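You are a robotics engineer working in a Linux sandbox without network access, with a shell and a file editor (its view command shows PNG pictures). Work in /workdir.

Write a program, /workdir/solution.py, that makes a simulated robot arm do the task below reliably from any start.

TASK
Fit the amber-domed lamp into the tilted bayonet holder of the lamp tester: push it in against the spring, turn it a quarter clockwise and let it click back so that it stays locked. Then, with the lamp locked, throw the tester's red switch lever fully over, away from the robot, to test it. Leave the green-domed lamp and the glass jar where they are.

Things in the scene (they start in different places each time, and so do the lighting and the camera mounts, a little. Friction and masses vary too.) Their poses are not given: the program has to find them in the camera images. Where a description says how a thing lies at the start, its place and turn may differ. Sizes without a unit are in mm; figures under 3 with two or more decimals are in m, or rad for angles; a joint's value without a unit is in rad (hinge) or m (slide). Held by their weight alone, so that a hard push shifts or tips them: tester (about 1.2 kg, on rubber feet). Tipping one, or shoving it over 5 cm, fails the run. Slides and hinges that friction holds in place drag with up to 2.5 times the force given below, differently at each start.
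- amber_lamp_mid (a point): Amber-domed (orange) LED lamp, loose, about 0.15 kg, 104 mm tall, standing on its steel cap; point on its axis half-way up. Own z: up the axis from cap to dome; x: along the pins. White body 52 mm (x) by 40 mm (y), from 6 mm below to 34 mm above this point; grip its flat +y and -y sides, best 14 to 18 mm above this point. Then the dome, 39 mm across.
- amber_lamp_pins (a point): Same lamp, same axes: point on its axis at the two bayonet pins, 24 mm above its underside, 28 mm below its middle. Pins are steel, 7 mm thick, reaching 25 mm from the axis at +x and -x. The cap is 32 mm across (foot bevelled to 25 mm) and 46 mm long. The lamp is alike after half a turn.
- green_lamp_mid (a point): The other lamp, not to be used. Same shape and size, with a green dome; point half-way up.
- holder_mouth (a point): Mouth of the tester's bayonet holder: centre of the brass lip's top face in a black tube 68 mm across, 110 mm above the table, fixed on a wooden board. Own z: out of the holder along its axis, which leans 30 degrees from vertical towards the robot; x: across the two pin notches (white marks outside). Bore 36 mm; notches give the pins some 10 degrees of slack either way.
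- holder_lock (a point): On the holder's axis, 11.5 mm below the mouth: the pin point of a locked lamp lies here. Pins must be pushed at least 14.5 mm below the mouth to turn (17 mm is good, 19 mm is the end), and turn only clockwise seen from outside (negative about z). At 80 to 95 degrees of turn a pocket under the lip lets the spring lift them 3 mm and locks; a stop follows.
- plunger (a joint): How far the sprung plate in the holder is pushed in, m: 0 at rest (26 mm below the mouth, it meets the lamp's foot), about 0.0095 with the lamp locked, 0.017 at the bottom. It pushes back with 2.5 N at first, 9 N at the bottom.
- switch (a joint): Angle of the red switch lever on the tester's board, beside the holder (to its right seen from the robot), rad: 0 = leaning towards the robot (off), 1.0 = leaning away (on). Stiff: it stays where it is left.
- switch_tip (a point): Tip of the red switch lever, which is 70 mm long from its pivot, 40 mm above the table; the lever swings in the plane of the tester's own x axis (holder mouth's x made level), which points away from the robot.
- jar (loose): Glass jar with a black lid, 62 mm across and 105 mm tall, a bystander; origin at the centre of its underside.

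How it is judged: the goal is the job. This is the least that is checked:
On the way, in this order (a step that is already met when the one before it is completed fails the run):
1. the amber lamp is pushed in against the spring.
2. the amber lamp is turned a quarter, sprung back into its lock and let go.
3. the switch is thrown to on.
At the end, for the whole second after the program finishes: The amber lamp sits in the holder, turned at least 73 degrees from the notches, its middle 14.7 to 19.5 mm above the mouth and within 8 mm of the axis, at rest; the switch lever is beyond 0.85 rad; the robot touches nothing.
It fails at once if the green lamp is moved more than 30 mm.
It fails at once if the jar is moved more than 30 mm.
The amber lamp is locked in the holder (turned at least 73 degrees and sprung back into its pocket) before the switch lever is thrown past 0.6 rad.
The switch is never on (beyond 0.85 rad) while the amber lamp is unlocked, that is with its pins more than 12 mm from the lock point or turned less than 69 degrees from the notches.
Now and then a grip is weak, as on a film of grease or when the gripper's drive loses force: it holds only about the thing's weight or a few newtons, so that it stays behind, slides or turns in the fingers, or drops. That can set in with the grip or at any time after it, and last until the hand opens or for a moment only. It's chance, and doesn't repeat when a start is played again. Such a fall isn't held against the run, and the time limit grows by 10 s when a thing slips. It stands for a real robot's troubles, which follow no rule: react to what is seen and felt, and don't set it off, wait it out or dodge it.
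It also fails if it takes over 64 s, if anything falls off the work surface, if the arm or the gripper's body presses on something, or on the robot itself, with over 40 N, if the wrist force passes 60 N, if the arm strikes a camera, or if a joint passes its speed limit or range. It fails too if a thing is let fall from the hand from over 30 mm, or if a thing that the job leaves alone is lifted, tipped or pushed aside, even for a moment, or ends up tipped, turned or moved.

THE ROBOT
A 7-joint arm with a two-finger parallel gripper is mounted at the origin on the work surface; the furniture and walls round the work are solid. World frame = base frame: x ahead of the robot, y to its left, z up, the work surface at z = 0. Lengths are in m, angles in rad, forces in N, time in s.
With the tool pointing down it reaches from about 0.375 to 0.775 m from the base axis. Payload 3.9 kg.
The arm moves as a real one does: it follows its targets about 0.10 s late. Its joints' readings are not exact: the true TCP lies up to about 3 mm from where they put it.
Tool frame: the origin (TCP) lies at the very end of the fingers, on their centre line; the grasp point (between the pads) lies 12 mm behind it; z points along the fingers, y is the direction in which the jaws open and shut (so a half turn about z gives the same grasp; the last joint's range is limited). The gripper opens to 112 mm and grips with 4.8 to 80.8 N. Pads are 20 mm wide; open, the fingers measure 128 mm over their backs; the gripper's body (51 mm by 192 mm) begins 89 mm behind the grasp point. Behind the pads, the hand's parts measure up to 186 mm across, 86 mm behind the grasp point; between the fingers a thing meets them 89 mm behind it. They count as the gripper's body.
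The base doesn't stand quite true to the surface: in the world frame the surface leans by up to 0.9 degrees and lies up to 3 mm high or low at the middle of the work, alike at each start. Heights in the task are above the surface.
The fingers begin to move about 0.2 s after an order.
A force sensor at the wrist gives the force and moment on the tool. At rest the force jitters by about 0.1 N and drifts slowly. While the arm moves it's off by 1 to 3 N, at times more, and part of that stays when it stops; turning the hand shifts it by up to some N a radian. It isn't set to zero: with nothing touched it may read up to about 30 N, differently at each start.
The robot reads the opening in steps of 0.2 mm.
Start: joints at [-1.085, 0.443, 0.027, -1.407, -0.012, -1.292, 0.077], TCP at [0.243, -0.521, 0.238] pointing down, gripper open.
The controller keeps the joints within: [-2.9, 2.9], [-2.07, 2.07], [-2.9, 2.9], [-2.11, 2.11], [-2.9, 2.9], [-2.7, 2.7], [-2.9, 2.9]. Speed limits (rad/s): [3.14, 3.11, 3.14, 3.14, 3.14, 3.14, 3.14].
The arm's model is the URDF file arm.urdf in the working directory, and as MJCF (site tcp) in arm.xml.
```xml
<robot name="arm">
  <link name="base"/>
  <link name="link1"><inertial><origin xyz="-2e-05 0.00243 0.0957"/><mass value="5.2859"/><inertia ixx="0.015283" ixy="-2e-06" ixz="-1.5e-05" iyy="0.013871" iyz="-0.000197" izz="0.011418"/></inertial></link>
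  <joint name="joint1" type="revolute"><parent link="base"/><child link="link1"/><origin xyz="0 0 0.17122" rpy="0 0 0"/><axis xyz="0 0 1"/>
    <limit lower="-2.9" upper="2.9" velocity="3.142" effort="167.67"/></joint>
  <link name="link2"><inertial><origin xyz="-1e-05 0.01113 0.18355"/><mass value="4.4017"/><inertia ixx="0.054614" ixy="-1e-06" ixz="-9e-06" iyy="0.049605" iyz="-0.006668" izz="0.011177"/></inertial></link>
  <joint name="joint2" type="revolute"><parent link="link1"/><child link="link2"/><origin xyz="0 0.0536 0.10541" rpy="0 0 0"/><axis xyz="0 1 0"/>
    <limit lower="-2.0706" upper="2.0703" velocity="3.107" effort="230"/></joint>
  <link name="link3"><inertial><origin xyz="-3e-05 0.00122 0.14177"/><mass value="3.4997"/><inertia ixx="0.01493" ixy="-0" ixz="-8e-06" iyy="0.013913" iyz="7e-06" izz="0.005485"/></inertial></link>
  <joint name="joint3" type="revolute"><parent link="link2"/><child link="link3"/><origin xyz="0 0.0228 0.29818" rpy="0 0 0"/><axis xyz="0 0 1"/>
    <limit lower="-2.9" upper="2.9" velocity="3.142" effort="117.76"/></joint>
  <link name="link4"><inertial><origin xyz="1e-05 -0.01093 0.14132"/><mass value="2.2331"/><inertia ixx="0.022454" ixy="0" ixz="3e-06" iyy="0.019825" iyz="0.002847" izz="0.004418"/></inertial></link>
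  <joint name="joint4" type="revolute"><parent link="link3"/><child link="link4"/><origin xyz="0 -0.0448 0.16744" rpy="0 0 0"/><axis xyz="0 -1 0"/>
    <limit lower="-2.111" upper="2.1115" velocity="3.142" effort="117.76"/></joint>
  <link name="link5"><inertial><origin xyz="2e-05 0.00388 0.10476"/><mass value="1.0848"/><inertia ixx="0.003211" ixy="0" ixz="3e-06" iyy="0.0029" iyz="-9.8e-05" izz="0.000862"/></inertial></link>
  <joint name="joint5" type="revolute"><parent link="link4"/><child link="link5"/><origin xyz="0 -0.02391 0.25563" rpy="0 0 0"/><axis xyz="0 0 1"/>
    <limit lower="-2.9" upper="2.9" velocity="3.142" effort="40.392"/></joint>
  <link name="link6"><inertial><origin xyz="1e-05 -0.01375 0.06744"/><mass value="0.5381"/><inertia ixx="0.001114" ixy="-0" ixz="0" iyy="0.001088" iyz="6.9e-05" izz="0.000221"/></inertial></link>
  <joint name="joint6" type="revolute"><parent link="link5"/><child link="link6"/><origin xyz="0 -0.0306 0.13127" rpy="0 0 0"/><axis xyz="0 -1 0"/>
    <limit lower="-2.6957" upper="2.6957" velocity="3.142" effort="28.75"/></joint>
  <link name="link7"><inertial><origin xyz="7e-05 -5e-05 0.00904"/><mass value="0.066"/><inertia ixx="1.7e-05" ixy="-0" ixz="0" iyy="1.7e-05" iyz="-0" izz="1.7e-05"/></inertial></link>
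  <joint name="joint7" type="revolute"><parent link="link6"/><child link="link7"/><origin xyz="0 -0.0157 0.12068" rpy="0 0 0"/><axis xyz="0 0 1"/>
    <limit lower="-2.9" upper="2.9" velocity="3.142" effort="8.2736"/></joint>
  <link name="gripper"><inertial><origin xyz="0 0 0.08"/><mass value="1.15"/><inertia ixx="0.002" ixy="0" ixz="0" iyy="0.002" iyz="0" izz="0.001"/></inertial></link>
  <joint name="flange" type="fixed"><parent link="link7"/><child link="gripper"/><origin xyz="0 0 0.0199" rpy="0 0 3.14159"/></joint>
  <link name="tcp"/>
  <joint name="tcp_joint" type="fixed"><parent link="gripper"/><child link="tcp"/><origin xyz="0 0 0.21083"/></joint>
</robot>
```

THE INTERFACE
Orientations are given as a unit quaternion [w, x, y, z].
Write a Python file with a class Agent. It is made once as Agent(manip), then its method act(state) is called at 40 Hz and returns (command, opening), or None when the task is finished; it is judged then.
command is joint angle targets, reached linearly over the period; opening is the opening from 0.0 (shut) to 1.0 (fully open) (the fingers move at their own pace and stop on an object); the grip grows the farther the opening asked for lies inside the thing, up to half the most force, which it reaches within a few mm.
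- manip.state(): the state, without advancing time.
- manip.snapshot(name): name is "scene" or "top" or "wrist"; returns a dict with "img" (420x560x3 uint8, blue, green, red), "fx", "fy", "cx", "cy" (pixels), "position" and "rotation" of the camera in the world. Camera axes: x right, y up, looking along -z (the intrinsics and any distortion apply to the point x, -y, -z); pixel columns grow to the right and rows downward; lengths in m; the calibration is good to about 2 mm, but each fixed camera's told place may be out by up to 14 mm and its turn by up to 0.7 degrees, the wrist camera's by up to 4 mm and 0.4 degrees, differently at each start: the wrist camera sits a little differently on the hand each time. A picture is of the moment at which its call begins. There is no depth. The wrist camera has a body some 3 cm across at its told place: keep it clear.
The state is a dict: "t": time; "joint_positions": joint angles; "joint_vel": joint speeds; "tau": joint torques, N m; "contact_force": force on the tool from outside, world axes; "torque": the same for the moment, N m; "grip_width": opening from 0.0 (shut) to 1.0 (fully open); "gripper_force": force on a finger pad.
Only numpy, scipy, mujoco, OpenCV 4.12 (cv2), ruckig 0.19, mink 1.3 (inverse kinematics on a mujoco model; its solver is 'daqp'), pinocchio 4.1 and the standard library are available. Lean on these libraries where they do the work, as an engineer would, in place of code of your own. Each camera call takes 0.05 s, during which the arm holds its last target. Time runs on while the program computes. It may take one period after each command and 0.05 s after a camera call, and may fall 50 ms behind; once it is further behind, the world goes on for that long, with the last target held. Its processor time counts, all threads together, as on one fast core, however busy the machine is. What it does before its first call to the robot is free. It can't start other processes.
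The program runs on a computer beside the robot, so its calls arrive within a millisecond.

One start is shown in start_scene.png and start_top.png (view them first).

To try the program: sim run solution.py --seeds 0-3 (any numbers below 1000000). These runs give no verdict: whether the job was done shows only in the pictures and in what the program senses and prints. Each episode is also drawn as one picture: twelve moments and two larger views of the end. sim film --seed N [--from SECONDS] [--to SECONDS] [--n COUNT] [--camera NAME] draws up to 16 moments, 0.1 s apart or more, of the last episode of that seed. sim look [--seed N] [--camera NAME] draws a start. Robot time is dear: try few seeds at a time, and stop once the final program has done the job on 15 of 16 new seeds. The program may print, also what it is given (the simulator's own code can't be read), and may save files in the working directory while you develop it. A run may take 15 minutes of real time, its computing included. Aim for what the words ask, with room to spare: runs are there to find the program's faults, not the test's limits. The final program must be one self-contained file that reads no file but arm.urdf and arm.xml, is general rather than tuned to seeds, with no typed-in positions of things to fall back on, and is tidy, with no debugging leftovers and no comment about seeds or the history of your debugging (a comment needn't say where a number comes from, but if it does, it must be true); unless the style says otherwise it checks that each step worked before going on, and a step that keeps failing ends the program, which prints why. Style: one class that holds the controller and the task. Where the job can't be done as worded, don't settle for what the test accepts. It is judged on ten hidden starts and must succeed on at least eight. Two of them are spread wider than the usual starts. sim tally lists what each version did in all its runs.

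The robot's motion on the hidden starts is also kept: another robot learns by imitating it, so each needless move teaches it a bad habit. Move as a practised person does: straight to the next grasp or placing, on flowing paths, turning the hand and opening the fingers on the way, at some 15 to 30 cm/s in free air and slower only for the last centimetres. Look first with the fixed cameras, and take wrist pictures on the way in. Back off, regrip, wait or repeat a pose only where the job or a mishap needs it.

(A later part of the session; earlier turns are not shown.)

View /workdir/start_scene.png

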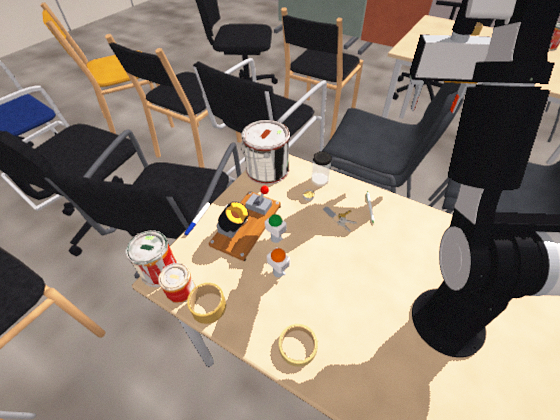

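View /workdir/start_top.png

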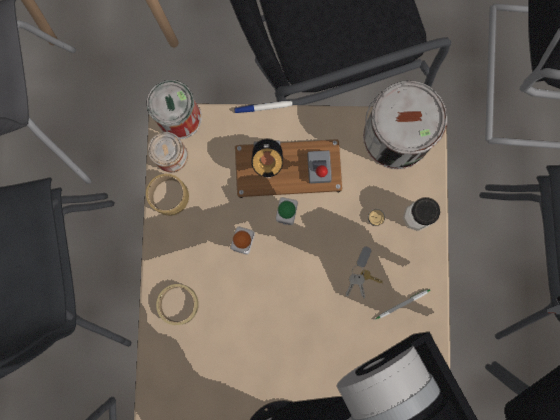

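```bash
cd /workdir; cat -n solution.py | sed -n 1,480p
```

```bash
cd /workdir; cat -n solution.py | sed -n 481,1000p
```

```text
     1	"""Fit the amber lamp into the tester's bayonet holder, lock it and throw the switch.
     2	
     3	The top camera gives rough places. Wrist pictures taken on the way refine them, by fitting the outlines of
     4	simple shapes to colour edges, and show whether the lamp has slipped in the fingers. The wrist force guards
     5	every move that ends in contact.
     6	"""
     7	from collections import deque, namedtuple
     8	from itertools import product
     9	
    10	import cv2
    11	import mink
    12	import mujoco
    13	import numpy as np
    14	import ruckig
    15	from numpy.linalg import inv, norm
    16	from scipy.spatial.transform import Rotation
    17	
    18	cv2.setNumThreads(1)
    19	
    20	MM = 1e-3
    21	DEG = np.pi / 180
    22	PERIOD = 0.025
    23	ARM_LAG = 0.12
    24	X, Y, Z = np.eye(3)
    25	
    26	
    27	# ---------------------------------------------------------------- geometry
    28	
    29	def pose(position=(0, 0, 0), turn=(0, 0, 0)):
    30	    """4x4 transform from a position and a rotation vector."""
    31	    T = np.eye(4)
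    32	    T[:3, :3] = cv2.Rodrigues(np.asarray(turn, float))[0]
    33	    T[:3, 3] = position
    34	    return T
    35	
    36	
    37	def rotvec(T):
    38	    return Rotation.from_matrix(T[:3, :3]).as_rotvec()
    39	
    40	
    41	def apply(T, points):
    42	    return points @ T[:3, :3].T + T[:3, 3]
    43	
    44	
    45	def heading(T):
    46	    return np.arctan2(T[1, 0], T[0, 0])
    47	
    48	
    49	def about(frame, turn):
    50	    """The motion that turns things about the axes of a frame."""
    51	    return frame @ pose(turn=turn) @ inv(frame)
    52	
    53	
    54	def lathe(profile, at=(0, 0, 0), sides=24):
    55	    """Vertices of a solid turned about z, from (radius, z) pairs in mm."""
    56	    a = np.linspace(0, 2 * np.pi, sides, endpoint=False)
    57	    return MM * (np.vstack([np.c_[r * np.cos(a), r * np.sin(a), np.full(sides, z)] for r, z in profile]) + at)
    58	
    59	
    60	def box(xs, ys, zs, rounding=0.0):
    61	    """Vertices of a box with rounded edges, from its limits in mm."""
    62	    corners = np.array([(x, y, z) for x in xs for y in ys for z in zs], float)
    63	    inward = rounding * np.sign(corners.mean(axis=0) - corners)
    64	    return MM * np.vstack([corners + inward * cut for cut in (1 - X, 1 - Y, 1 - Z, 0.42)])
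    65	
    66	
    67	# ---------------------------------------------------------------- shapes of the things
    68	
    69	# A cue weighs the logarithms of blue, green and red; colour ratios are hardly changed by shadows.
    70	WARM, RED, YELLOW, BRIGHT = np.array([[-1, 0, 1], [0, -1, 1], [-1, 1, 0], [0, 0.25, 0.25]])
    71	
    72	# How strongly each pixel of a logarithmic picture has a thing's colour.
    73	COLOURS = {"amber": lambda log: np.minimum(log @ RED, log @ YELLOW),
    74	           "green": lambda log: np.minimum(-log @ RED, log @ YELLOW),
    75	           "red": lambda log: log @ RED - np.abs(log @ YELLOW),
    76	           "brass": lambda log: log @ YELLOW - np.abs(log @ RED),
    77	           "black": lambda log: -log @ BRIGHT}
    78	
    79	# A convex part: its cue is higher inside its outline than outside; a solid part hides those listed after it.
    80	Part = namedtuple("Part", "points cue solid", defaults=[True])
    81	View = namedtuple("View", "image K pose hand hidden")
    82	Leg = namedtuple("Leg", "start profile shift turn swing")
    83	
    84	# Lamp frame: origin at its middle, z towards the dome, x along the pins.
    85	MIDDLE_HEIGHT, PINS_BELOW_MIDDLE = 52 * MM, 28 * MM
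    86	BODY_LENGTH, BODY_WIDTH = 52 * MM, 40 * MM
    87	DOME_RADIUS, DOME_CENTRE = 19.5 * MM, 37 * MM * Z
    88	LAMP = [Part(lathe([(19.3, 34)] + [(19.3 * np.cos(a), 37.9 + 15.3 * np.sin(a)) for a in np.linspace(0, 1.45, 8)]), WARM),
    89	        Part(box((-26.3, 26.3), (-19.95, 19.95), (-6.1, 33.9), 5.1), -WARM),
    90	        Part(lathe([(15.7, -6), (15.7, -47.5), (12.5, -51.5)]), -WARM)]
    91	LAMP_TOP = LAMP[:2]  # without the cap, which the holder hides
    92	# A fallen lamp rests on one side of its body, dome along +x, a little lower at the cap.
    93	LYING = [pose(20 * MM * Z, 86 * DEG * Y) @ pose(turn=np.pi / 2 * Z), pose(26 * MM * Z, 88 * DEG * Y)]
    94	PROPPED = (8, 8, 8, 8, 8, 4)  # the doubt in such a pose, as the lamp may rest partly on something
    95	
    96	# Tester frame: origin on the table under the holder's mouth, x away from the robot, z up.
    97	MOUTH = pose(110 * MM * Z, -30 * DEG * Y)
    98	LIP_RADIUS = 31.15 * MM
    99	TESTER = [Part(apply(MOUTH, lathe([(LIP_RADIUS / MM, 0)], sides=36)), BRIGHT),
   100	          Part(apply(MOUTH, lathe([(33.7, -0.75), (33.7, -68.8)], sides=36)), -BRIGHT),
   101	          *[Part(lathe([(5, 0)], (x, y, 19.7), 12), -WARM, False) for x in (-45.2, 56.8) for y in (-155, 65)],
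   102	          Part(box((-54.3, 65.9), (-165.1, 75.1), (2.6, 16.2), 2), WARM)]
   103	
   104	# The switch lever: its angle runs from 0 (off) to 1 (on) and it stands upright half-way.
   105	PIVOT, LEVER, KNOB_RADIUS = MM * np.array([0.5, -115, 40]), 70 * MM, 13 * MM
   106	KNOB = [Part(lathe([(13 * np.cos(a), 13 * np.sin(a)) for a in np.linspace(-1.4, 1.4, 11)], LEVER / MM * Z), RED)]
   107	
   108	# The hand, in the tool frame.
   109	FULL_OPENING = 112 * MM
   110	PADS = [Part(MM * np.array([(x, side * y, z)
   111	                            for half, ys, z in ((10.42, (56.83, 57.8), -55.86), (9.73, (56.19, 58.3), -1.02))
   112	                            for x in (-half, half) for y in ys]), RED) for side in (-1, 1)]
   113	HAND_BODY = box((-26, 26.3), (-96, 96), (-125, -110))
   114	FLIP = pose(turn=np.pi * X)
   115	GRIP = pose(4 * MM * Z) @ FLIP  # the tool in the lamp's frame
   116	# Room taken by the open fingers, the hand's body, the camera and the wrist: centres and half sizes of boxes.
   117	HAND_ROOM = MM * np.array([[(0, 0, -20), (10, 45, 20)], [(0, 0, -70), (11, 56, 30)],
   118	                           [(0, 0, -155), (26, 96, 57)], [(60, -14, -190), (36, 20, 20)],
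   119	                           [(0, 0, -300), (55, 55, 90)]])
   120	
   121	
   122	def lever_frame(angle):
   123	    return pose(PIVOT, (angle - 0.5) * Y)
   124	
   125	
   126	def knob_centre(angle):
   127	    return apply(lever_frame(angle), LEVER * Z)
   128	
   129	
   130	# ---------------------------------------------------------------- vision
   131	
   132	def project(view, points):
   133	    p = apply(inv(view.pose), points) @ view.K.T
   134	    return p[..., :2] / np.maximum(p[..., 2:], 0.02)
   135	
   136	
   137	def at_height(view, pixel, z):
   138	    """The point at height z that a pixel shows."""
   139	    ray = view.pose[:3, :3] @ inv(view.K) @ [*pixel, 1]
   140	    return view.pose[:3, 3] + ray * (z - view.pose[2, 3]) / ray[2]
   141	
   142	
   143	def paint(mask, pixels):
   144	    hull = cv2.convexHull(np.round(pixels).astype(np.int32))
   145	    cv2.fillConvexPoly(mask, hull, 1)
   146	    cv2.polylines(mask, [hull], True, 1, 3)
   147	
   148	
   149	def behind(view, parts, T):
   150	    """The view with everything that the given thing covers marked as hidden."""
   151	    hidden = view.hidden.copy()
   152	    for part in parts:
   153	        paint(hidden, project(view, apply(T, part.points)))
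   154	    return view._replace(hidden=hidden)
   155	
   156	
   157	def blobs(view, colour, radius, z, count, near, within):
   158	    """Centres of the most marked round patches of a colour at height z, no farther than `within` from `near`."""
   159	    scale = view.K[0, 0] / norm(view.pose[:3, 3] - [*near[:2], z])
   160	    shrink = min(1.0, 5 / (radius * scale))
   161	    small = np.log(cv2.resize(view.image, None, fx=shrink, fy=shrink, interpolation=cv2.INTER_AREA))
   162	    level = COLOURS[colour](small).astype(np.float32)
   163	    size = radius * scale * shrink
   164	    score = cv2.GaussianBlur(level, (0, 0), 0.55 * size) - cv2.GaussianBlur(level, (0, 0), 1.1 * size)
   165	    rows, columns = np.nonzero((score == cv2.dilate(score, np.ones((5, 5)))) & (score > 0.015))
   166	    found = []
   167	    for i in np.argsort(-score[rows, columns]):
   168	        pixel = (np.array([columns[i], rows[i]]) + 0.5) / shrink - 0.5
   169	        point = at_height(view, pixel, z)
   170	        if norm((point - near)[:2]) < within and not view.hidden[int(pixel[1]), int(pixel[0])]:
   171	            found.append(point)
   172	        if len(found) == count:
   173	            break
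   174	    return found
   175	
   176	
   177	def outline(view, parts, T):
   178	    """Samples of the visible outline of a thing: model points, pixels, outward normals and cues."""
   179	    hidden = view.hidden.copy()
   180	    found = []
   181	    for part in parts:
   182	        corners = project(view, apply(T, part.points))
   183	        a = cv2.convexHull(corners.astype(np.float32), returnPoints=False).ravel()
   184	        b = np.roll(a, -1)
   185	        side = corners[b] - corners[a]
   186	        length = norm(side, axis=1) + 1e-9
   187	        end = np.cumsum(length)
   188	        along = np.linspace(0, end[-1], int(np.clip(end[-1] / 3, 12, 120)), endpoint=False)
   189	        k = np.searchsorted(end, along)
   190	        share = ((end[k] - along) / length[k])[:, None]
   191	        points = share * part.points[a[k]] + (1 - share) * part.points[b[k]]
   192	        pixels = project(view, apply(T, points))
   193	        normals = side[k, ::-1] * (1, -1) / length[k, None]
   194	        u, v = np.round(pixels).astype(int).T
   195	        seen = (u > 3) & (v > 3) & (u < hidden.shape[1] - 4) & (v < hidden.shape[0] - 4)
   196	        seen[seen] = hidden[v[seen], u[seen]] == 0
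   197	        found.append(np.hstack([points, pixels, normals, np.tile(part.cue, (len(k), 1))])[seen])
   198	        if part.solid:
   199	            paint(hidden, corners)
   200	    return np.split(np.vstack(found), [3, 5, 7], axis=1)
   201	
   202	
   203	def find_edges(view, pixels, normals, cues, reach):
   204	    """How far along each normal the cue falls most steeply, in pixels, and how clear that fall is (0 to 1)."""
   205	    def colours(steps):
   206	        at = pixels[:, None] + steps[..., None] * normals[:, None]
   207	        return cv2.remap(view.image, at.astype(np.float32), None, cv2.INTER_LINEAR, borderMode=cv2.BORDER_REPLICATE)
   208	
   209	    steps = np.arange(-reach - 1, reach + 1.1, 0.5)
   210	    profile = np.einsum("nkc,nc->nk", np.log(colours(steps)), cues)
   211	    fall, steps = profile[:, :-4] - profile[:, 4:], steps[2:-2]
   212	    k = np.argmax(fall * (1 - 0.5 * (steps / reach) ** 2), axis=1)
   213	    clear = np.clip((fall[np.arange(len(k)), k] - 0.03) / 0.1, 0, 1)
   214	    # The share of the inner colour across the edge places it to a fraction of a pixel.
   215	    across = colours(steps[k, None] + np.linspace(-1.75, 1.75, 8))
   216	    across -= across[:, -1:].copy()
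   217	    inner = np.einsum("nkc,nc->nk", across, across[:, 0]) / (np.sum(across[:, :1] ** 2, axis=2) + 1)
   218	    return steps[k] - 2 + 0.5 * np.clip(inner, 0, 1).sum(axis=1), clear
   219	
   220	
   221	def fit(view, parts, guess, doubt, reaches=(8, 5, 3, 2)):
   222	    """Pose whose outline best meets the picture's edges, and the share of the outline that does.
   223	
   224	    `doubt` is the spread of the guess along (mm) and about (degrees) the thing's own axes.
   225	    """
   226	    T = guess
   227	    prior = np.diag(np.multiply(doubt, [MM] * 3 + [DEG] * 3) ** -2.0)
   228	    for reach in reaches:
   229	        points, pixels, normals, cues = outline(view, parts, T)
   230	        if len(points) < 12:
   231	            return guess, 0.0
   232	        gap, clear = find_edges(view, pixels, normals, cues, reach)
   233	        in_camera = inv(view.pose) @ T
   234	        p = apply(in_camera, points)
   235	        slope = np.c_[normals, -np.sum(normals * p[:, :2], axis=1) / p[:, 2]] * view.K[0, 0] / p[:, 2:]
   236	        slope = slope @ in_camera[:3, :3]
   237	        J = np.c_[slope, np.cross(points, slope)]
   238	        to_guess = inv(T) @ guess
   239	        pull = prior @ np.r_[to_guess[:3, 3], rotvec(to_guess)]
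   240	        move = np.zeros(6)
   241	        for tolerance in reach * np.array([1.0, 0.6, 0.4, 0.3]):
   242	            weight = clear / (1 + ((gap - J @ move) / tolerance) ** 2) ** 2
   243	            move = np.linalg.solve(J.T @ (J * weight[:, None]) + prior, J.T @ (weight * gap) + pull)
   244	        T = T @ pose(move[:3], move[3:])
   245	    return T, np.mean(clear * (np.abs(gap - J @ move) < 1.0))
   246	
   247	
   248	def best_fit(view, parts, guesses, doubt, reaches=(5, 3, 2), keep=2):
   249	    """Try each guess briefly, then fit the most promising ones in full."""
   250	    tried = sorted((fit(view, parts, T, doubt, reaches[:1]) for T in guesses), key=lambda result: -result[1])
   251	    return max((fit(view, parts, T, doubt, reaches) for T, _ in tried[:keep]),
   252	               key=lambda result: result[1], default=(None, 0.0))
   253	
   254	
   255	def find_standing_lamp(view, near, within, doubt):
   256	    domes = blobs(view, "amber", DOME_RADIUS, MIDDLE_HEIGHT + DOME_CENTRE[2], 1, near, within)
   257	    guesses = [pose(dome - DOME_CENTRE, turn * Z) for dome in domes for turn in np.arange(0, 180, 20) * DEG]
   258	    return best_fit(view, LAMP, guesses, doubt)
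   259	
   260	
   261	def find_lying_lamp(view, near, within):
   262	    guesses = []
   263	    for dome in blobs(view, "amber", 14 * MM, 30 * MM, 2, near, within):
   264	        for rest, turn in product(LYING, np.arange(0, 360, 15) * DEG):
   265	            T = pose(turn=turn * Z) @ rest
   266	            guesses.append(pose((dome - apply(T, 42 * MM * Z)) * (1, 1, 0)) @ T)
   267	    return best_fit(view, LAMP, guesses, PROPPED, (8, 5, 3, 3, 2, 2), keep=6)
   268	
   269	
   270	def find_tester(view, near, within, doubt):
   271	    """Pair each red knob with each brass lip that lies at the right distance from it."""
   272	    span = knob_centre(0) - MOUTH[:3, 3]
   273	    knobs = blobs(view, "red", KNOB_RADIUS, knob_centre(0)[2], 5, near, within)
   274	    lips = blobs(view, "brass", LIP_RADIUS, MOUTH[2, 3], 10, near, within)
   275	    guesses = []
   276	    for knob, lip in product(knobs, lips):
   277	        turn = np.angle(complex(*(knob - lip)[:2]) / complex(*span[:2]))
   278	        if abs(norm(knob - lip) - norm(span)) < 15 * MM and abs(turn) < 70 * DEG:
   279	            guesses.append(pose(lip * (1, 1, 0), turn * Z))
   280	    return best_fit(view, TESTER, guesses, doubt, (10, 5, 3, 2))
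   281	
   282	
   283	# ---------------------------------------------------------------- the job
   284	
   285	WORK_CENTRE, WORK_RADIUS = 0.55 * X, 0.33  # the part of the table that is searched
   286	GOOD_FIT = 0.5
   287	FAST, SLOW, CREEP = 0.28, 0.05, 0.025
   288	CLEAR_HEIGHT = 0.135  # above the lamps, the jar and the tester
   289	JAWS_APART, JAWS_SHUT = 58 * MM, 28 * MM
   290	# Depths of the pins below the holder's mouth.
   291	STANDOFF, ENTRY, ON_SPRING, LOCKED, UNDER_LIP, PUSHED = MM * np.array([-52, -30, 2, 11.5, 14.5, 17])
   292	NOTCH_SLACK, POCKET, QUARTER = DEG * np.array([12, 80, 88])
   293	ATTEMPTS = 5
   294	
   295	
   296	class Agent:
   297	    """The job is a generator, resumed once per control period, that adds legs to the hand's path."""
   298	
   299	    def __init__(self, manip):
   300	        self.manip = manip
   301	        self.model = mujoco.MjModel.from_xml_path("arm.xml")
   302	        self.commanded, self.measured = mink.Configuration(self.model), mink.Configuration(self.model)
   303	        self.tool_task = mink.FrameTask("tcp", "site", position_cost=1.0, orientation_cost=0.3)
   304	        self.elbow_task = mink.PostureTask(self.model, cost=0.1 * np.eye(7)[2])
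   305	        self.limits = [mink.ConfigurationLimit(self.model, min_distance_from_limits=0.015),
   306	                       mink.VelocityLimit(self.model, {f"joint{i + 1}": 2.4 for i in range(7)})]
   307	        self.state = None
   308	        self.clock = 0.0
   309	        self.legs = []
   310	        self.sent = deque(maxlen=8)
   311	        self.nudge = np.zeros(7)
   312	        self.goal = None         # tool pose at the end of the last leg
   313	        self.swivel = None       # joint 3 there, which sets how far the elbow swings out
   314	        self.opening = FULL_OPENING
   315	        self.mount = None        # told pose of the wrist camera on the hand
   316	        self.mount_error = None  # its true pose relative to the told one
   317	        self.tester = None
   318	        self.lamp = None         # where the lamp was last seen
   319	        self.held = None         # its pose in the tool frame while it is gripped
   320	        self.home = None         # where it was picked up standing
   321	        self.bystanders = []     # places of the green lamp and of black round things, such as the jar's lid
   322	        self.lever = 0.0
   323	        self.job = self.run()
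   324	
   325	    def act(self, state):
   326	        self.state = state
   327	        try:
   328	            next(self.job)
   329	        except StopIteration:
   330	            return None
   331	        except RuntimeError as trouble:
   332	            print(f"Giving up at {state['t']:.1f} s: {trouble}.")
   333	            return None
   334	        self.clock += PERIOD
   335	        self.legs = [leg for leg in self.legs if self.clock < leg.start + leg.profile.duration]
   336	        self.track(self.commanded, *self.setpoint(), PERIOD)
   337	        return self.commanded.q + self.unstick(), self.opening / FULL_OPENING
   338	
   339	    def run(self):
   340	        self.commanded.update(self.state["joint_positions"])
   341	        self.goal, self.swivel = self.hand(), self.state["joint_positions"][2]
   342	        self.calibrate_wrist_camera()
   343	        self.survey()
   344	        yield from self.fit_lamp()
   345	        yield from self.throw_switch()
   346	
   347	    # ------------------------------------------------------------ moving
   348	
   349	    def track(self, arm, target, swivel, duration):
   350	        self.tool_task.set_target(mink.SE3.from_matrix(target))
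   351	        self.elbow_task.set_target(swivel * np.eye(7)[2])
   352	        for _ in range(2):
   353	            velocity = mink.solve_ik(arm, [self.tool_task, self.elbow_task], duration / 2, "daqp", 1e-5,
   354	                                     limits=self.limits)
   355	            arm.integrate_inplace(velocity, duration / 2)
   356	
   357	    def unstick(self):
   358	        """Joints stick for a moment when they reverse; feedback on the slow ones keeps the path straight."""
   359	        self.sent.append((self.state["t"], *self.commanded.q))
   360	        times, *angles = np.transpose(self.sent)
   361	        due = [np.interp(self.state["t"] - ARM_LAG, times, joint) for joint in angles]
   362	        behind_by = np.clip(due - np.asarray(self.state["joint_positions"]), -0.006, 0.006)
   363	        slow = np.clip(1.5 - np.abs(self.commanded.q - due) / ARM_LAG / 0.1, 0, 1)
   364	        self.nudge += 0.25 * (1.2 * slow * behind_by - self.nudge)
   365	        return self.nudge
   366	
   367	    def can_follow(self, poses, swivel):
   368	        """Whether the arm can go from the present goal through the poses, clear of limits and singularities."""
   369	        arm, start, last_swivel = mink.Configuration(self.model, self.commanded.q), self.goal, self.swivel
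   370	        for end in poses:
   371	            for share in np.linspace(0, 1, 13)[1:]:
   372	                T = pose(turn=share * rotvec(end @ inv(start))) @ start
   373	                T[:3, 3] = (1 - share) * start[:3, 3] + share * end[:3, 3]
   374	                self.track(arm, T, last_swivel + share * (swivel - last_swivel), 0.2)
   375	                missed = norm(self.tool_task.compute_error(arm)) > 0.01
   376	                if missed or np.any(np.abs(arm.q) > self.model.jnt_range[:, 1] - 0.04) or max(arm.q[[3, 5]]) > -0.3:
   377	                    return False
   378	            start, last_swivel = end, swivel
   379	        return True
   380	
   381	    def hand(self):
   382	        """Where the joint readings put the tool."""
   383	        self.measured.update(self.state["joint_positions"])
   384	        return self.measured.get_transform_frame_to_world("tcp", "site").as_matrix()
   385	
   386	    def go(self, goal, speed=FAST, swivel=None, turn_rate=1.6):
   387	        """Add a leg from the last goal to a new one. Legs that overlap in time add up to one flowing path."""
   388	        shift, turn = (goal - self.goal)[:3, 3], rotvec(goal @ inv(self.goal))
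   389	        swing = 0.0 if swivel is None else swivel - self.swivel
   390	        span = np.array([norm(shift), norm(turn), abs(swing)]) + 1e-4
   391	        limits = ruckig.InputParameter(1)
   392	        limits.target_position = [1.0]
   393	        limits.max_velocity = [min([speed, turn_rate, 0.8] / span)]
   394	        limits.max_acceleration = [min([1.0, 5.0, 2.0] / span)]
   395	        limits.max_jerk = [min([6.0, 30.0, 10.0] / span)]
   396	        profile = ruckig.Trajectory(1)
   397	        ruckig.Ruckig(1).calculate(limits, profile)
   398	        self.legs.append(Leg(self.clock, profile, shift, turn, swing))
   399	        self.goal, self.swivel = goal, self.swivel + swing
   400	
   401	    def setpoint(self):
   402	        """The goal less what remains of every leg under way."""
   403	        T, swivel = self.goal.copy(), self.swivel
   404	        for leg in reversed(self.legs):
   405	            left = 1 - leg.profile.at_time(self.clock - leg.start)[0][0]
   406	            T[:3, :3] = pose(turn=-left * leg.turn)[:3, :3] @ T[:3, :3]
   407	            T[:3, 3] -= left * leg.shift
   408	            swivel -= left * leg.swing
   409	        return T, swivel
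   410	
   411	    def halt(self):
   412	        """Drop the legs under way and stay where the hand is."""
   413	        self.goal, self.swivel, self.legs = self.hand(), self.state["joint_positions"][2], []
   414	
   415	    def time_left(self):
   416	        return max((leg.start + leg.profile.duration - self.clock for leg in self.legs), default=0.0)
   417	
   418	    def until(self, time_left=0.0, unless=lambda: False):
   419	        """Let the path run until only so much of it is left. Halts and gives False if `unless` comes true."""
   420	        while self.time_left() > time_left:
   421	            if unless():
   422	                self.halt()
   423	                return False
   424	            yield
   425	        return True
   426	
   427	    def wait(self, seconds):
   428	        for _ in range(round(seconds / PERIOD)):
   429	            yield
   430	
   431	    def working_swivel(self):
   432	        """The elbow must swing out for the hand to line up with the holder: the nearer the holder, the more."""
   433	        return np.interp(norm(self.tester[:2, 3]), (0.52, 0.58, 0.66), (-1.5, -1.1, -0.8))
   434	
   435	    def upright_over(self, point, height):
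   436	        return pose((point[0], point[1], height), heading(self.tester) * Z) @ FLIP
   437	
   438	    # ------------------------------------------------------------ feeling
   439	
   440	    def width(self):
   441	        return self.state["grip_width"] * FULL_OPENING
   442	
   443	    def empty(self):
   444	        return self.width() < BODY_WIDTH - 4 * MM
   445	
   446	    def bump(self, newtons):
   447	        """A test of whether the wrist force has changed by so much from now on."""
   448	        rest = np.array(self.state["contact_force"])
   449	        return lambda: norm(self.state["contact_force"] - rest) > newtons
   450	
   451	    def close(self, width=BODY_WIDTH):
   452	        """Close on the lamp as the hand arrives; True if the fingers stop at the right width."""
   453	        if not (yield from self.until(0.2, self.bump(10))):
   454	            return False
   455	        self.opening = JAWS_SHUT
   456	        yield from self.until()
   457	        for _ in range(40):
   458	            if self.state["gripper_force"] > 25:
   459	                break
   460	            yield
   461	        self.held = inv(self.hand()) @ self.lamp
   462	        return abs(self.width() - width) < 3 * MM
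   463	
   464	    def open(self, gap=JAWS_APART):
   465	        self.opening = gap
   466	        for _ in range(40):
   467	            if self.width() > gap - 8 * MM:
   468	                break
   469	            yield
   470	
   471	    # ------------------------------------------------------------ looking
   472	
   473	    def look(self, camera="wrist"):
   474	        shot = self.manip.snapshot(camera)
   475	        image = shot["img"].astype(np.float32) + 15  # the offset calms colour ratios in the dark
   476	        K = np.array([[shot["fx"], 0, shot["cx"]], [0, shot["fy"], shot["cy"]], [0, 0, 1]])
   477	        told = pose(shot["position"], Rotation.from_quat(shot["rotation"], scalar_first=True).as_rotvec()) @ FLIP
   478	        view = View(image, K, told, None, np.zeros(image.shape[:2], np.uint8))
   479	        if camera != "wrist":
   480	            return view
```

```text
   481	        if self.mount is None:
   482	            self.mount = inv(self.hand()) @ told
   483	            return view._replace(hand=self.hand())
   484	        view = view._replace(pose=told @ self.mount_error, hand=told @ inv(self.mount))
   485	        paint(view.hidden, project(view, apply(view.hand, HAND_BODY)))
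   486	        gap = self.width() / 2 / MM
   487	        for side, (thickness, zs) in product((-1, 1), ((8, (-40, 0)), (18, (-85, -38)))):
   488	            finger = box((-10.5, 10.5), (side * gap, side * (gap + thickness)), zs)
   489	            paint(view.hidden, project(view, apply(view.hand, finger)))
   490	        return view
   491	
   492	    def calibrate_wrist_camera(self):
   493	        """The open pads show how the camera really sits on the hand."""
   494	        view = self.look()
   495	        seen, quality = fit(view, PADS, view.hand, (3, 3, 3, 0.2, 0.2, 0.2), (12, 8, 5, 3, 2))
   496	        if quality < GOOD_FIT:
   497	            raise RuntimeError("the wrist camera does not show the finger pads")
   498	        self.mount_error = inv(view.pose) @ view.hand @ inv(seen) @ view.pose
   499	
   500	    def survey(self):
   501	        on_table = (10, 10, 0.1, 0.1, 0.1, 15)
   502	        for camera in ("top", "scene"):
   503	            view = self.look(camera)
   504	            self.lamp, lamp_quality = find_standing_lamp(view, WORK_CENTRE, WORK_RADIUS, on_table)
   505	            self.tester, tester_quality = find_tester(view, WORK_CENTRE, WORK_RADIUS, on_table)
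   506	            if min(lamp_quality, tester_quality) > GOOD_FIT:
   507	                self.bystanders = (blobs(view, "green", DOME_RADIUS, 0.09, 1, WORK_CENTRE, WORK_RADIUS)
   508	                                   + blobs(view, "black", 31 * MM, 0.105, 4, WORK_CENTRE, WORK_RADIUS))
   509	                self.bystanders = [place for place in self.bystanders if norm((place - self.tester[:3, 3])[:2]) > 0.06]
   510	                return
   511	        raise RuntimeError("no fixed camera shows both the amber lamp and the tester")
   512	
   513	    def see_tester(self, view, reaches=(6, 3, 2)):
   514	        view, doubt = behind(view, LAMP, self.lamp), (4, 4, 4, 0.5, 0.5, 1.5)
   515	        seen, quality = fit(view, TESTER, self.tester, doubt, reaches)
   516	        if quality < 0.7:
   517	            seen, quality = max((seen, quality), find_tester(view, self.tester[:3, 3], 0.2, doubt),
   518	                                key=lambda result: result[1])
   519	        if quality > GOOD_FIT:
   520	            self.tester = seen
   521	        return quality > GOOD_FIT
   522	
   523	    def see_lamp(self, view, expected, doubt, misses=(), parts=LAMP):
   524	        """Fit the lamp near where it is expected; if that fit is poor, try the given offsets from there too."""
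   525	        seen, quality = fit(view, parts, expected, doubt, (10, 6, 3, 2))
   526	        if quality < 0.75:
   527	            others = best_fit(view, parts, [expected @ miss for miss in misses], doubt, (10, 6, 3, 2))
   528	            seen, quality = max((seen, quality), others, key=lambda result: result[1])
   529	        if quality > GOOD_FIT:
   530	            self.lamp = seen
   531	        return quality > GOOD_FIT
   532	
   533	    def see_held(self, view):
   534	        """Between flat pads the lamp can slide, and turn about their normal."""
   535	        slips = [pose(slide * MM * Z) @ about(pose(19 * MM * Z), pitch * DEG * Y)
   536	                 for slide in (-16, -6, 8) for pitch in range(-36, 37, 12)]
   537	        doubt = (4, 0.7, 6, 0.2, 6, 0.3)
   538	        if self.empty() or not self.see_lamp(view, view.hand @ self.held, doubt, slips, LAMP_TOP):
   539	            return False
   540	        self.held = inv(view.hand) @ self.lamp
   541	        # A lean too slight to matter is ignored, so that the last joint alone makes the quarter turn.
   542	        lean = rotvec(GRIP @ self.held)
   543	        if norm(lean) < 2 * DEG:
   544	            self.held = self.held @ about(pose(-PINS_BELOW_MIDDLE * Z), -lean)
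   545	        return True
   546	
   547	    def see_loose(self, view):
   548	        """The lamp that has just been let go may have sprung up, tilted or turned back."""
   549	        misses = [about(pose(-35 * MM * Z), pitch * DEG * Y) @ pose(rise * MM * Z, turn * DEG * Z)
   550	                  for rise in (0, 10) for pitch in (-18, -12, -6, 0, 8) for turn in (0, 20)]
   551	        return self.see_lamp(view, self.lamp, (4, 3, 5, 2, 4, 6), misses, LAMP_TOP)
   552	
   553	    def see_lever(self, view, expected):
   554	        start = self.tester @ lever_frame(expected)
   555	        frame, quality = fit(view, KNOB, start, (0.1, 1, 0.1, 0.1, 10, 0.1), (12, 6, 3, 2))
   556	        if quality > GOOD_FIT:
   557	            self.lever = expected + rotvec(inv(start) @ frame)[1]
   558	        return quality > GOOD_FIT
   559	
   560	    def seating(self):
   561	        """The lamp's pins in the holder: depth below the mouth, distance from the axis and clockwise turn."""
   562	        T = inv(self.tester @ MOUTH) @ self.lamp
   563	        pins = apply(T, -PINS_BELOW_MIDDLE * Z)
   564	        return -pins[2], norm(pins[:2]), -heading(T)
   565	
   566	    def seated(self):
   567	        depth, aside, _ = self.seating()
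   568	        return -8 * MM < depth < 25 * MM and aside < 7 * MM
   569	
   570	    def locked(self):
   571	        depth, _, turn = self.seating()
   572	        return self.seated() and turn > POCKET - 2 * DEG and abs(depth - LOCKED) < 2 * MM
   573	
   574	    def still_held(self, view, slide):
   575	        """Whether the lamp is seen in the fingers, nearly straight and within `slide` of the intended grip."""
   576	        if not self.see_held(view):
   577	            return False
   578	        slip = GRIP @ self.held
   579	        return norm(slip[:3, 3]) < slide and norm(rotvec(slip)) < 6 * DEG
   580	
   581	    # ------------------------------------------------------------ the lamp
   582	
   583	    def fit_lamp(self):
   584	        gripped = yield from self.fetch()
   585	        for attempt in range(1, ATTEMPTS + 1):
   586	            if gripped and (self.seated() or (yield from self.carry())) and (yield from self.push_in()):
   587	                yield from self.twist()
   588	            yield from self.let_go(gripped)
   589	            for settling in (0.0, 0.35):
   590	                yield from self.wait(settling)
   591	                view = self.look()
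   592	                seen = self.see_loose(view)
   593	                if seen and self.seated() and self.see_tester(view) and self.locked():
   594	                    self.see_lever(view, self.lever)
   595	                    return
   596	            if attempt < ATTEMPTS:
   597	                print(f"The lamp is not locked at {self.state['t']:.1f} s; taking hold of it again.")
   598	                at_hand = seen and (self.seated() or self.lamp[2, 2] > np.cos(6 * DEG))
   599	                gripped = yield from (self.regrip() if at_hand else self.retrieve())
   600	        raise RuntimeError(f"the lamp is not locked after {ATTEMPTS} attempts")
   601	
   602	    def face(self, direction):
   603	        """The lamp is alike after half a turn: give it the frame whose x axis is nearer the direction."""
   604	        if self.lamp[:3, 0] @ direction < 0:
   605	            self.lamp = self.lamp @ pose(turn=np.pi * Z)
   606	
   607	    def fetch(self):
   608	        """Go to the standing lamp and grip it, correcting the path from two wrist pictures."""
   609	        above = pose((CLEAR_HEIGHT + 0.02 - MIDDLE_HEIGHT) * Z)
   610	        self.face(self.tester[:3, 0])
   611	        rough = self.lamp
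   612	        self.opening = JAWS_APART
   613	        self.go(above @ rough @ GRIP, swivel=self.working_swivel())
   614	        for time_left in (0.33, 0.0):
   615	            yield from self.until(time_left)
   616	            while self.time_left() > 0.05 and (inv(self.hand()) @ rough)[0, 3] < -15 * MM:  # behind the fingers
   617	                yield
   618	            seen, quality = find_standing_lamp(self.look(), rough[:3, 3], 0.06, (10, 10, 3, 0.3, 0.3, 15))
   619	            if quality > 0.65:
   620	                break
   621	        else:
   622	            return False
   623	        self.lamp = seen
   624	        self.face(rough[:3, 0])
   625	        if self.home is None:  # the fixed camera's error is much the same at the tester
   626	            self.tester = pose((seen - rough)[:3, 3]) @ self.tester
   627	        self.go(above @ self.lamp @ GRIP)
   628	        self.go(self.lamp @ GRIP, speed=0.16)
   629	        while self.hand()[2, 3] > CLEAR_HEIGHT - 0.01 and self.time_left():
   630	            yield
   631	        if self.see_lamp(self.look(), self.lamp, (3, 3, 2, 0.2, 0.2, 4)):
   632	            self.go(self.lamp @ GRIP)
   633	        self.home = self.lamp
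   634	        return (yield from self.close())
   635	
   636	    def in_holder(self, depth):
   637	        """Tool pose that puts the held lamp's pins at a depth on the holder's axis, in line with the notches."""
   638	        return self.tester @ MOUTH @ pose((PINS_BELOW_MIDDLE - depth) * Z) @ inv(self.held)
   639	
   640	    def along_holder(self, distance):
   641	        """The present goal, moved into the holder."""
   642	        return pose(-distance * (self.tester @ MOUTH)[:3, 2]) @ self.goal
   643	
   644	    def carry(self):
   645	        """Lift the lamp and bring it in line with the holder, watching that it stays put in the fingers."""
   646	        start = self.goal
   647	        self.go(pose(20 * MM * Z) @ start, 0.1)
   648	        yield from self.until(0.15)
   649	        if not self.still_held(self.look(), 3.5 * MM):
   650	            return False
   651	        self.go(pose(CLEAR_HEIGHT * Z) @ start)
   652	        if not ((yield from self.until(0.38, self.empty)) and self.still_held(self.look(), 8 * MM)):
   653	            return False
   654	        self.go(self.in_holder(STANDOFF), swivel=self.working_swivel())
   655	        if not (yield from self.aim(STANDOFF, 0.33, (12, 8, 5, 3, 2))):
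   656	            return False
   657	        yield from self.until(0.15)
   658	        self.go(self.in_holder(ENTRY), speed=0.08)
   659	        return (yield from self.aim(ENTRY, 0.2, (6, 3, 2)))
   660	
   661	    def aim(self, depth, time_left, reaches):
   662	        """Near the end of a leg, see the lamp and the holder in one picture and correct the path."""
   663	        for left in (time_left, 0.0):
   664	            if not (yield from self.until(left, self.empty)):
   665	                return False
   666	            view = self.look()
   667	            if not self.still_held(view, 14 * MM):
   668	                return False
   669	            if self.see_tester(view, reaches):
   670	                self.go(self.in_holder(depth))
   671	                return True
   672	        return False
   673	
   674	    def push_in(self):
   675	        """Push the lamp in against the spring; True if its pins are then seen deep enough to turn."""
   676	        overloaded = self.bump(15)
   677	        if self.seated() and not self.see_held(self.look()):
   678	            return False
   679	        depth, _, turn = self.seating()
   680	        if self.seated() and turn > NOTCH_SLACK:
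   681	            self.go(self.along_holder(PUSHED - depth), CREEP)
   682	        else:
   683	            if self.seated():
   684	                self.go(self.in_holder(depth), SLOW, turn_rate=0.4)
   685	                yield from self.until(0.1)
   686	            self.go(self.in_holder(PUSHED - 7 * MM), SLOW)
   687	            if (yield from self.until(0.1, overloaded)):
   688	                self.go(self.in_holder(PUSHED), CREEP)
   689	        for _ in range(2):
   690	            yield from self.until(unless=overloaded)
   691	            yield from self.wait(0.075)
   692	            view = self.look()
   693	            if not (self.see_held(view) and self.see_tester(view) and self.seated()):
   694	                return False
   695	            depth = self.seating()[0]
   696	            if depth > UNDER_LIP + 0.8 * MM:
   697	                return True
   698	            further = self.along_holder(PUSHED - depth)
   699	            fingertips_above_mouth = (inv(self.tester @ MOUTH) @ further)[2, 3]
   700	            if overloaded() or fingertips_above_mouth < 5 * MM:
   701	                return False
   702	            self.go(further, CREEP)
   703	        self.halt()
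   704	        return False
   705	
   706	    def twist(self):
   707	        """Turn the lamp clockwise until its pins are under the pockets."""
   708	        axis = self.tester @ MOUTH
   709	        if norm((inv(axis) @ self.goal)[:2, 3]) < 1 * MM:  # within the bore's play, turn about the tool's own axis
   710	            axis[:3, 3] = self.goal[:3, 3]
   711	        shoved, moments = self.bump(12), deque(maxlen=10)
   712	
   713	        def jammed():
   714	            moments.append(axis[:3, 2] @ self.state["torque"])  # the reading drifts as the hand turns
   715	            return shoved() or abs(moments[-1] - moments[0]) > 0.25
   716	
   717	        self.go(about(axis, (self.seating()[2] - QUARTER) * Z) @ self.goal)
   718	        yield from self.until(0.1, jammed)
   719	        self.lamp = self.goal @ self.held
   720	
   721	    def let_go(self, gripped):
   722	        """Open the hand where the lamp is supported: by the holder, or else by the table."""
   723	        if gripped and not self.empty():
   724	            yield from (self.ease_off() if self.seated() else self.put_back())
   725	        yield from self.open()
   726	
   727	    def ease_off(self):
   728	        """Let the spring lift the lamp as far as it can go at its present turn."""
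   729	        depth, _, turn = self.seating()
   730	        rest = ON_SPRING if turn < NOTCH_SLACK else UNDER_LIP if turn < POCKET else LOCKED
   731	        self.go(self.along_holder(min(rest - depth, 0.0)), SLOW)
   732	        yield from self.until(0.1)
   733	        self.lamp = self.goal @ self.held
   734	
   735	    # ------------------------------------------------------------ mishaps
   736	
   737	    def put_back(self):
   738	        """Stand a lamp that has slipped in the fingers, or would not go in, back in its old place."""
   739	        if norm((self.goal - self.home)[:2, 3]) > 20 * MM:
   740	            self.lamp = self.goal @ self.held
   741	            depth, aside, _ = self.seating()
   742	            if aside < 40 * MM and depth > STANDOFF:
   743	                self.go(self.along_holder(STANDOFF - depth), 0.1)
   744	                yield from self.until(0.15)
   745	            self.go(pose(CLEAR_HEIGHT * Z) @ self.home @ GRIP)
   746	            if not (yield from self.until(0.1, self.empty)):
   747	                return
   748	            self.see_held(self.look())
   749	        yield from self.set_down(self.home)
   750	
   751	    def set_down(self, place):
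   752	        """Lower the held lamp to a pose on the table, feeling for the table at the end."""
   753	        goal = place @ inv(self.held)
   754	        if self.goal[2, 3] > goal[2, 3] + 22 * MM:
   755	            self.go(pose(12 * MM * Z) @ goal, 0.15, turn_rate=0.8)
   756	            yield from self.until(0.15, self.empty)
   757	        touched = self.bump(8)
   758	        self.go(goal, CREEP, turn_rate=0.8)
   759	        yield from self.until(0.1, lambda: touched() or self.empty())
   760	        self.lamp = place
   761	
   762	    def regrip(self):
   763	        """Take a new hold of the lamp that stands, or sits in the holder, by the open fingers."""
   764	        self.face(self.goal[:3, 0])
   765	        grasp = self.lamp @ GRIP
   766	        if self.seated():  # a loose lamp leans in the bore, but the hand keeps to the holder's axis
   767	            grasp[:3, :3] = (self.tester @ MOUTH @ pose(turn=-self.seating()[2] * Z) @ FLIP)[:3, :3]
   768	        self.go(grasp, 0.1)
   769	        return (yield from self.close())
   770	
   771	    def retrieve(self):
   772	        """Rise, find the lost lamp and grip it, standing it up first if it has fallen over."""
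   773	        self.halt()
   774	        self.opening = JAWS_APART
   775	        for _ in range(4):
   776	            yield from self.search()
   777	            if self.seated():
   778	                self.face((self.tester @ MOUTH @ pose(turn=-QUARTER / 2 * Z))[:3, 0])
   779	                self.go(self.lamp @ pose(0.06 * Z) @ GRIP, swivel=self.working_swivel())
   780	                yield from self.until(0.1)
   781	                return (yield from self.regrip())
   782	            if self.lamp[2, 2] > 0.9:
   783	                return (yield from self.fetch())
   784	            yield from self.stand_up()
   785	        raise RuntimeError("the fallen lamp could not be stood up")
   786	
   787	    def spot_lamp(self):
   788	        """Look for the lamp standing, lying or sitting in the holder, anywhere in the wrist camera's view."""
   789	        view = self.look()
   790	        below = view.hand[:3, 3]
   791	        in_holder = [self.tester @ MOUTH @ pose((PINS_BELOW_MIDDLE - ON_SPRING) * Z, turn * Z)
   792	                     for turn in np.arange(0, 180, 20) * DEG]
   793	        seen, quality = max(find_standing_lamp(view, below, 0.4, (10, 10, 6, 0.3, 0.3, 15)),
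   794	                            find_lying_lamp(view, below, 0.4),
   795	                            best_fit(view, LAMP_TOP, in_holder, (3, 3, 8, 8, 8, 10)), key=lambda result: result[1])
   796	        found = quality > 0.6 and len(outline(view, LAMP, seen)[0]) > 50
   797	        if found:
   798	            self.lamp = seen
   799	        return found
   800	
   801	    def search(self):
   802	        """Look from above where the lamp was last and then round about, until it is seen from straight above."""
   803	        self.spot_lamp()
   804	        self.go(self.goal @ pose(-0.08 * Z))
   805	        yield from self.until(0.25)
   806	        spots = [self.lamp[:3, 3] + (x, y, 0) for x, y in ((0, 0), (-0.12, 0.15), (-0.12, -0.15), (0.1, -0.15),
   807	                                                            (0.1, 0.15))]
   808	        for _ in range(8):
   809	            wanted = spots.pop(0) * (1, 1, 0)
   810	            self.go(self.upright_over(wanted * np.clip(norm(wanted), 0.4, 0.68) / norm(wanted), 0.22), swivel=-0.8)
   811	            yield from self.until()
   812	            if self.spot_lamp():
   813	                if norm((self.lamp[:3, 3] - wanted)[:2]) < 0.05:
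   814	                    return
   815	                spots.insert(0, self.lamp[:3, 3])
   816	            elif not spots:
   817	                break
   818	        raise RuntimeError("the amber lamp is nowhere to be seen")
   819	
   820	    def clearance(self, tool):
   821	        """Least distance, up to 2 cm, from the hand to the tester and the bystanders."""
   822	        board = MM * np.array([*product(range(-54, 67, 15), range(-165, 76, 15), [16])])
   823	        points = [apply(self.tester, shape) for shape in (TESTER[1].points, board)]
   824	        points += [apply(self.tester @ lever_frame(0.0), KNOB[0].points)]
   825	        points += [place * (1, 1, 0) + lathe([(38, 50), (38, 80), (36, 106), (15, 106)]) for place in self.bystanders]
   826	        local = apply(inv(tool), np.vstack(points))
   827	        return min(0.02, *((np.abs(local - centre) - half).max(axis=1).min() for centre, half in HAND_ROOM))
   828	
   829	    def workable(self, tool, swivel):
   830	        """Whether the hand can come down to a pose from above it and leave again, without touching anything."""
   831	        path = [self.upright_over(tool[:3, 3], 0.22), tool @ pose(-0.1 * Z), tool, pose(0.14 * Z) @ tool]
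   832	        return (min(self.clearance(tool @ pose(-back * Z)) for back in (0, 0.03, 0.06)) > 4 * MM
   833	                and self.can_follow(path, swivel))
   834	
   835	    def open_spot(self):
   836	        """A place near the lamp's old one, well clear of the tester's board and the bystanders."""
   837	        old = (self.lamp if self.home is None else self.home)[:3, 3]
   838	        spots = [old + self.tester[:3, :3] @ (-back, side, 0)
   839	                 for back in (0, 0.03, 0.06) for side in (0, -0.04, 0.04)]
   840	
   841	        def room(spot):
   842	            before_board = -apply(inv(self.tester), spot)[0] - 0.02
   843	            return min(0.12, before_board, *(norm((spot - place)[:2]) for place in self.bystanders))
   844	
   845	        return max(spots, key=room) * (1, 1, 0) + self.tester[2, 3] * Z
   846	
   847	    def plan_stand_up(self):
   848	        """A grip on the lying lamp, a pose to set it down in, and a swivel that reaches both.
   849	
   850	        A grip that slants towards the dome can stand the lamp up. Where there is no room for one, an upright grip,
   851	        or one that slants towards the cap, lays it down again in the open.
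   852	        """
   853	        up = max((X, -X, Y, -Y), key=lambda side: self.lamp[2, :3] @ side)
   854	        frame = pose(10 * MM * Z, np.arctan2(up[1], up[0]) * Z)
   855	        rest = LYING[int(up[1] == 0)]
   856	        rest = rest if rest[2, :3] @ up > 0 else rest @ pose(turn=np.pi * Z)
   857	        headings = [pose(self.open_spot(), turn * DEG * Z) for turn in range(0, 360, 30)]
   858	
   859	        def grip_at(slant, camera_side):
   860	            return frame @ pose(turn=slant * DEG * Y) @ pose(-8 * MM * Z, camera_side * Z) @ FLIP
   861	
   862	        for slant, camera_side, swivel in product((60, 70, 90, 115), (np.pi, 0), (-0.8, 0.0)):
   863	            grip = grip_at(slant, camera_side)
   864	            if not self.workable(self.lamp @ grip, swivel):
   865	                continue
   866	            slanted = grip if slant < 90 else grip_at(60, np.pi)
   867	            places = [T @ (pose(MIDDLE_HEIGHT * Z) if slant < 90 else rest) for T in headings]
   868	            # The hand should lean towards the robot's side of the table, which is free of clutter.
   869	            for place in sorted(places, key=lambda place: -(place @ slanted)[0, 2]):
   870	                if self.workable(place @ slanted, swivel) and (slant < 90 or self.workable(place @ grip, swivel)):
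   871	                    return grip, place, swivel
   872	        raise RuntimeError("the fallen lamp lies out of the hand's reach")
   873	
   874	    def stand_up(self):
   875	        """Pick the lying lamp up and set it down upright, or else in a better place."""
   876	        grip, place, swivel = self.plan_stand_up()
   877	        width = BODY_WIDTH if abs(grip[1, 1]) > 0.5 else BODY_LENGTH
   878	        self.opening = width + 18 * MM
   879	        self.go(self.lamp @ grip @ pose(-0.12 * Z), swivel=swivel, turn_rate=1.2)
   880	        yield from self.until()
   881	        self.see_lamp(self.look(), self.lamp, PROPPED)
   882	        self.go(self.lamp @ grip @ pose(-0.03 * Z), 0.12)
   883	        yield from self.until(0.15)
   884	        self.go(self.lamp @ grip, CREEP)
   885	        if (yield from self.close(width)):
   886	            for waypoint in (pose(0.17 * Z) @ self.goal, self.upright_over(place[:3, 3], 0.22),
   887	                             pose(0.14 * Z) @ place @ grip):
   888	                self.go(waypoint, 0.2, turn_rate=1.2)
   889	                if not (yield from self.until(0.3, self.empty)):
   890	                    break
   891	            else:
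   892	                yield from self.set_down(place)
   893	        yield from self.open(width + 18 * MM)
   894	
   895	    # ------------------------------------------------------------ the switch
   896	
   897	    def at_lever(self, angle, gap=0.0):
   898	        """Tool pose with the knob between the jaws and the near pad `gap` behind it.
   899	
   900	        The hand leans a little with the lever at first, so that the pad pushes squarely and does not jam.
   901	        """
   902	        tool = pose(knob_centre(angle), 15 * DEG * (angle - 1) * Y) @ pose(turn=-np.pi / 2 * Z) @ FLIP
   903	        return self.tester @ tool @ pose((0, KNOB_RADIUS + gap - JAWS_APART / 2, 9 * MM))
   904	
   905	    def throw_switch(self):
   906	        """Slide the open jaws sideways off the lamp, drop them over the knob and push it away."""
   907	        ready, left = self.at_lever(self.lever, 7 * MM), self.tester[:3, 1]
   908	        self.go(pose(left * (left @ (ready - self.goal)[:3, 3]) + 0.012 * Z) @ self.goal, 0.2)
   909	        yield from self.wait(0.3)
   910	        self.go(pose(0.04 * Z) @ ready)
   911	        yield from self.until(0.35)
   912	        self.go(ready, 0.15)
   913	        if not (yield from self.until(0.15, self.bump(10))):
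   914	            raise RuntimeError("the hand struck something on its way to the switch")
   915	        target = 1.02  # just into the lever's stop
   916	        for _ in range(3):
   917	            self.go(self.at_lever(target), 0.08)
   918	            arrived = yield from self.until(unless=self.bump(12))
   919	            yield from self.wait(0.1)
   920	            view = self.look()
   921	            self.see_tester(view)
   922	            seen = self.see_lever(view, 1.0)
   923	            if seen and self.lever > 0.93:
   924	                break
   925	            if seen and arrived:
   926	                target += min(1.0 - self.lever, 0.1)
   927	        else:
   928	            raise RuntimeError("the switch lever does not go fully over")
   929	        self.go(self.at_lever(1.0, 6 * MM))
   930	        yield from self.wait(0.1)
   931	        self.go(pose(0.05 * Z) @ self.goal)
   932	        yield from self.until()
```

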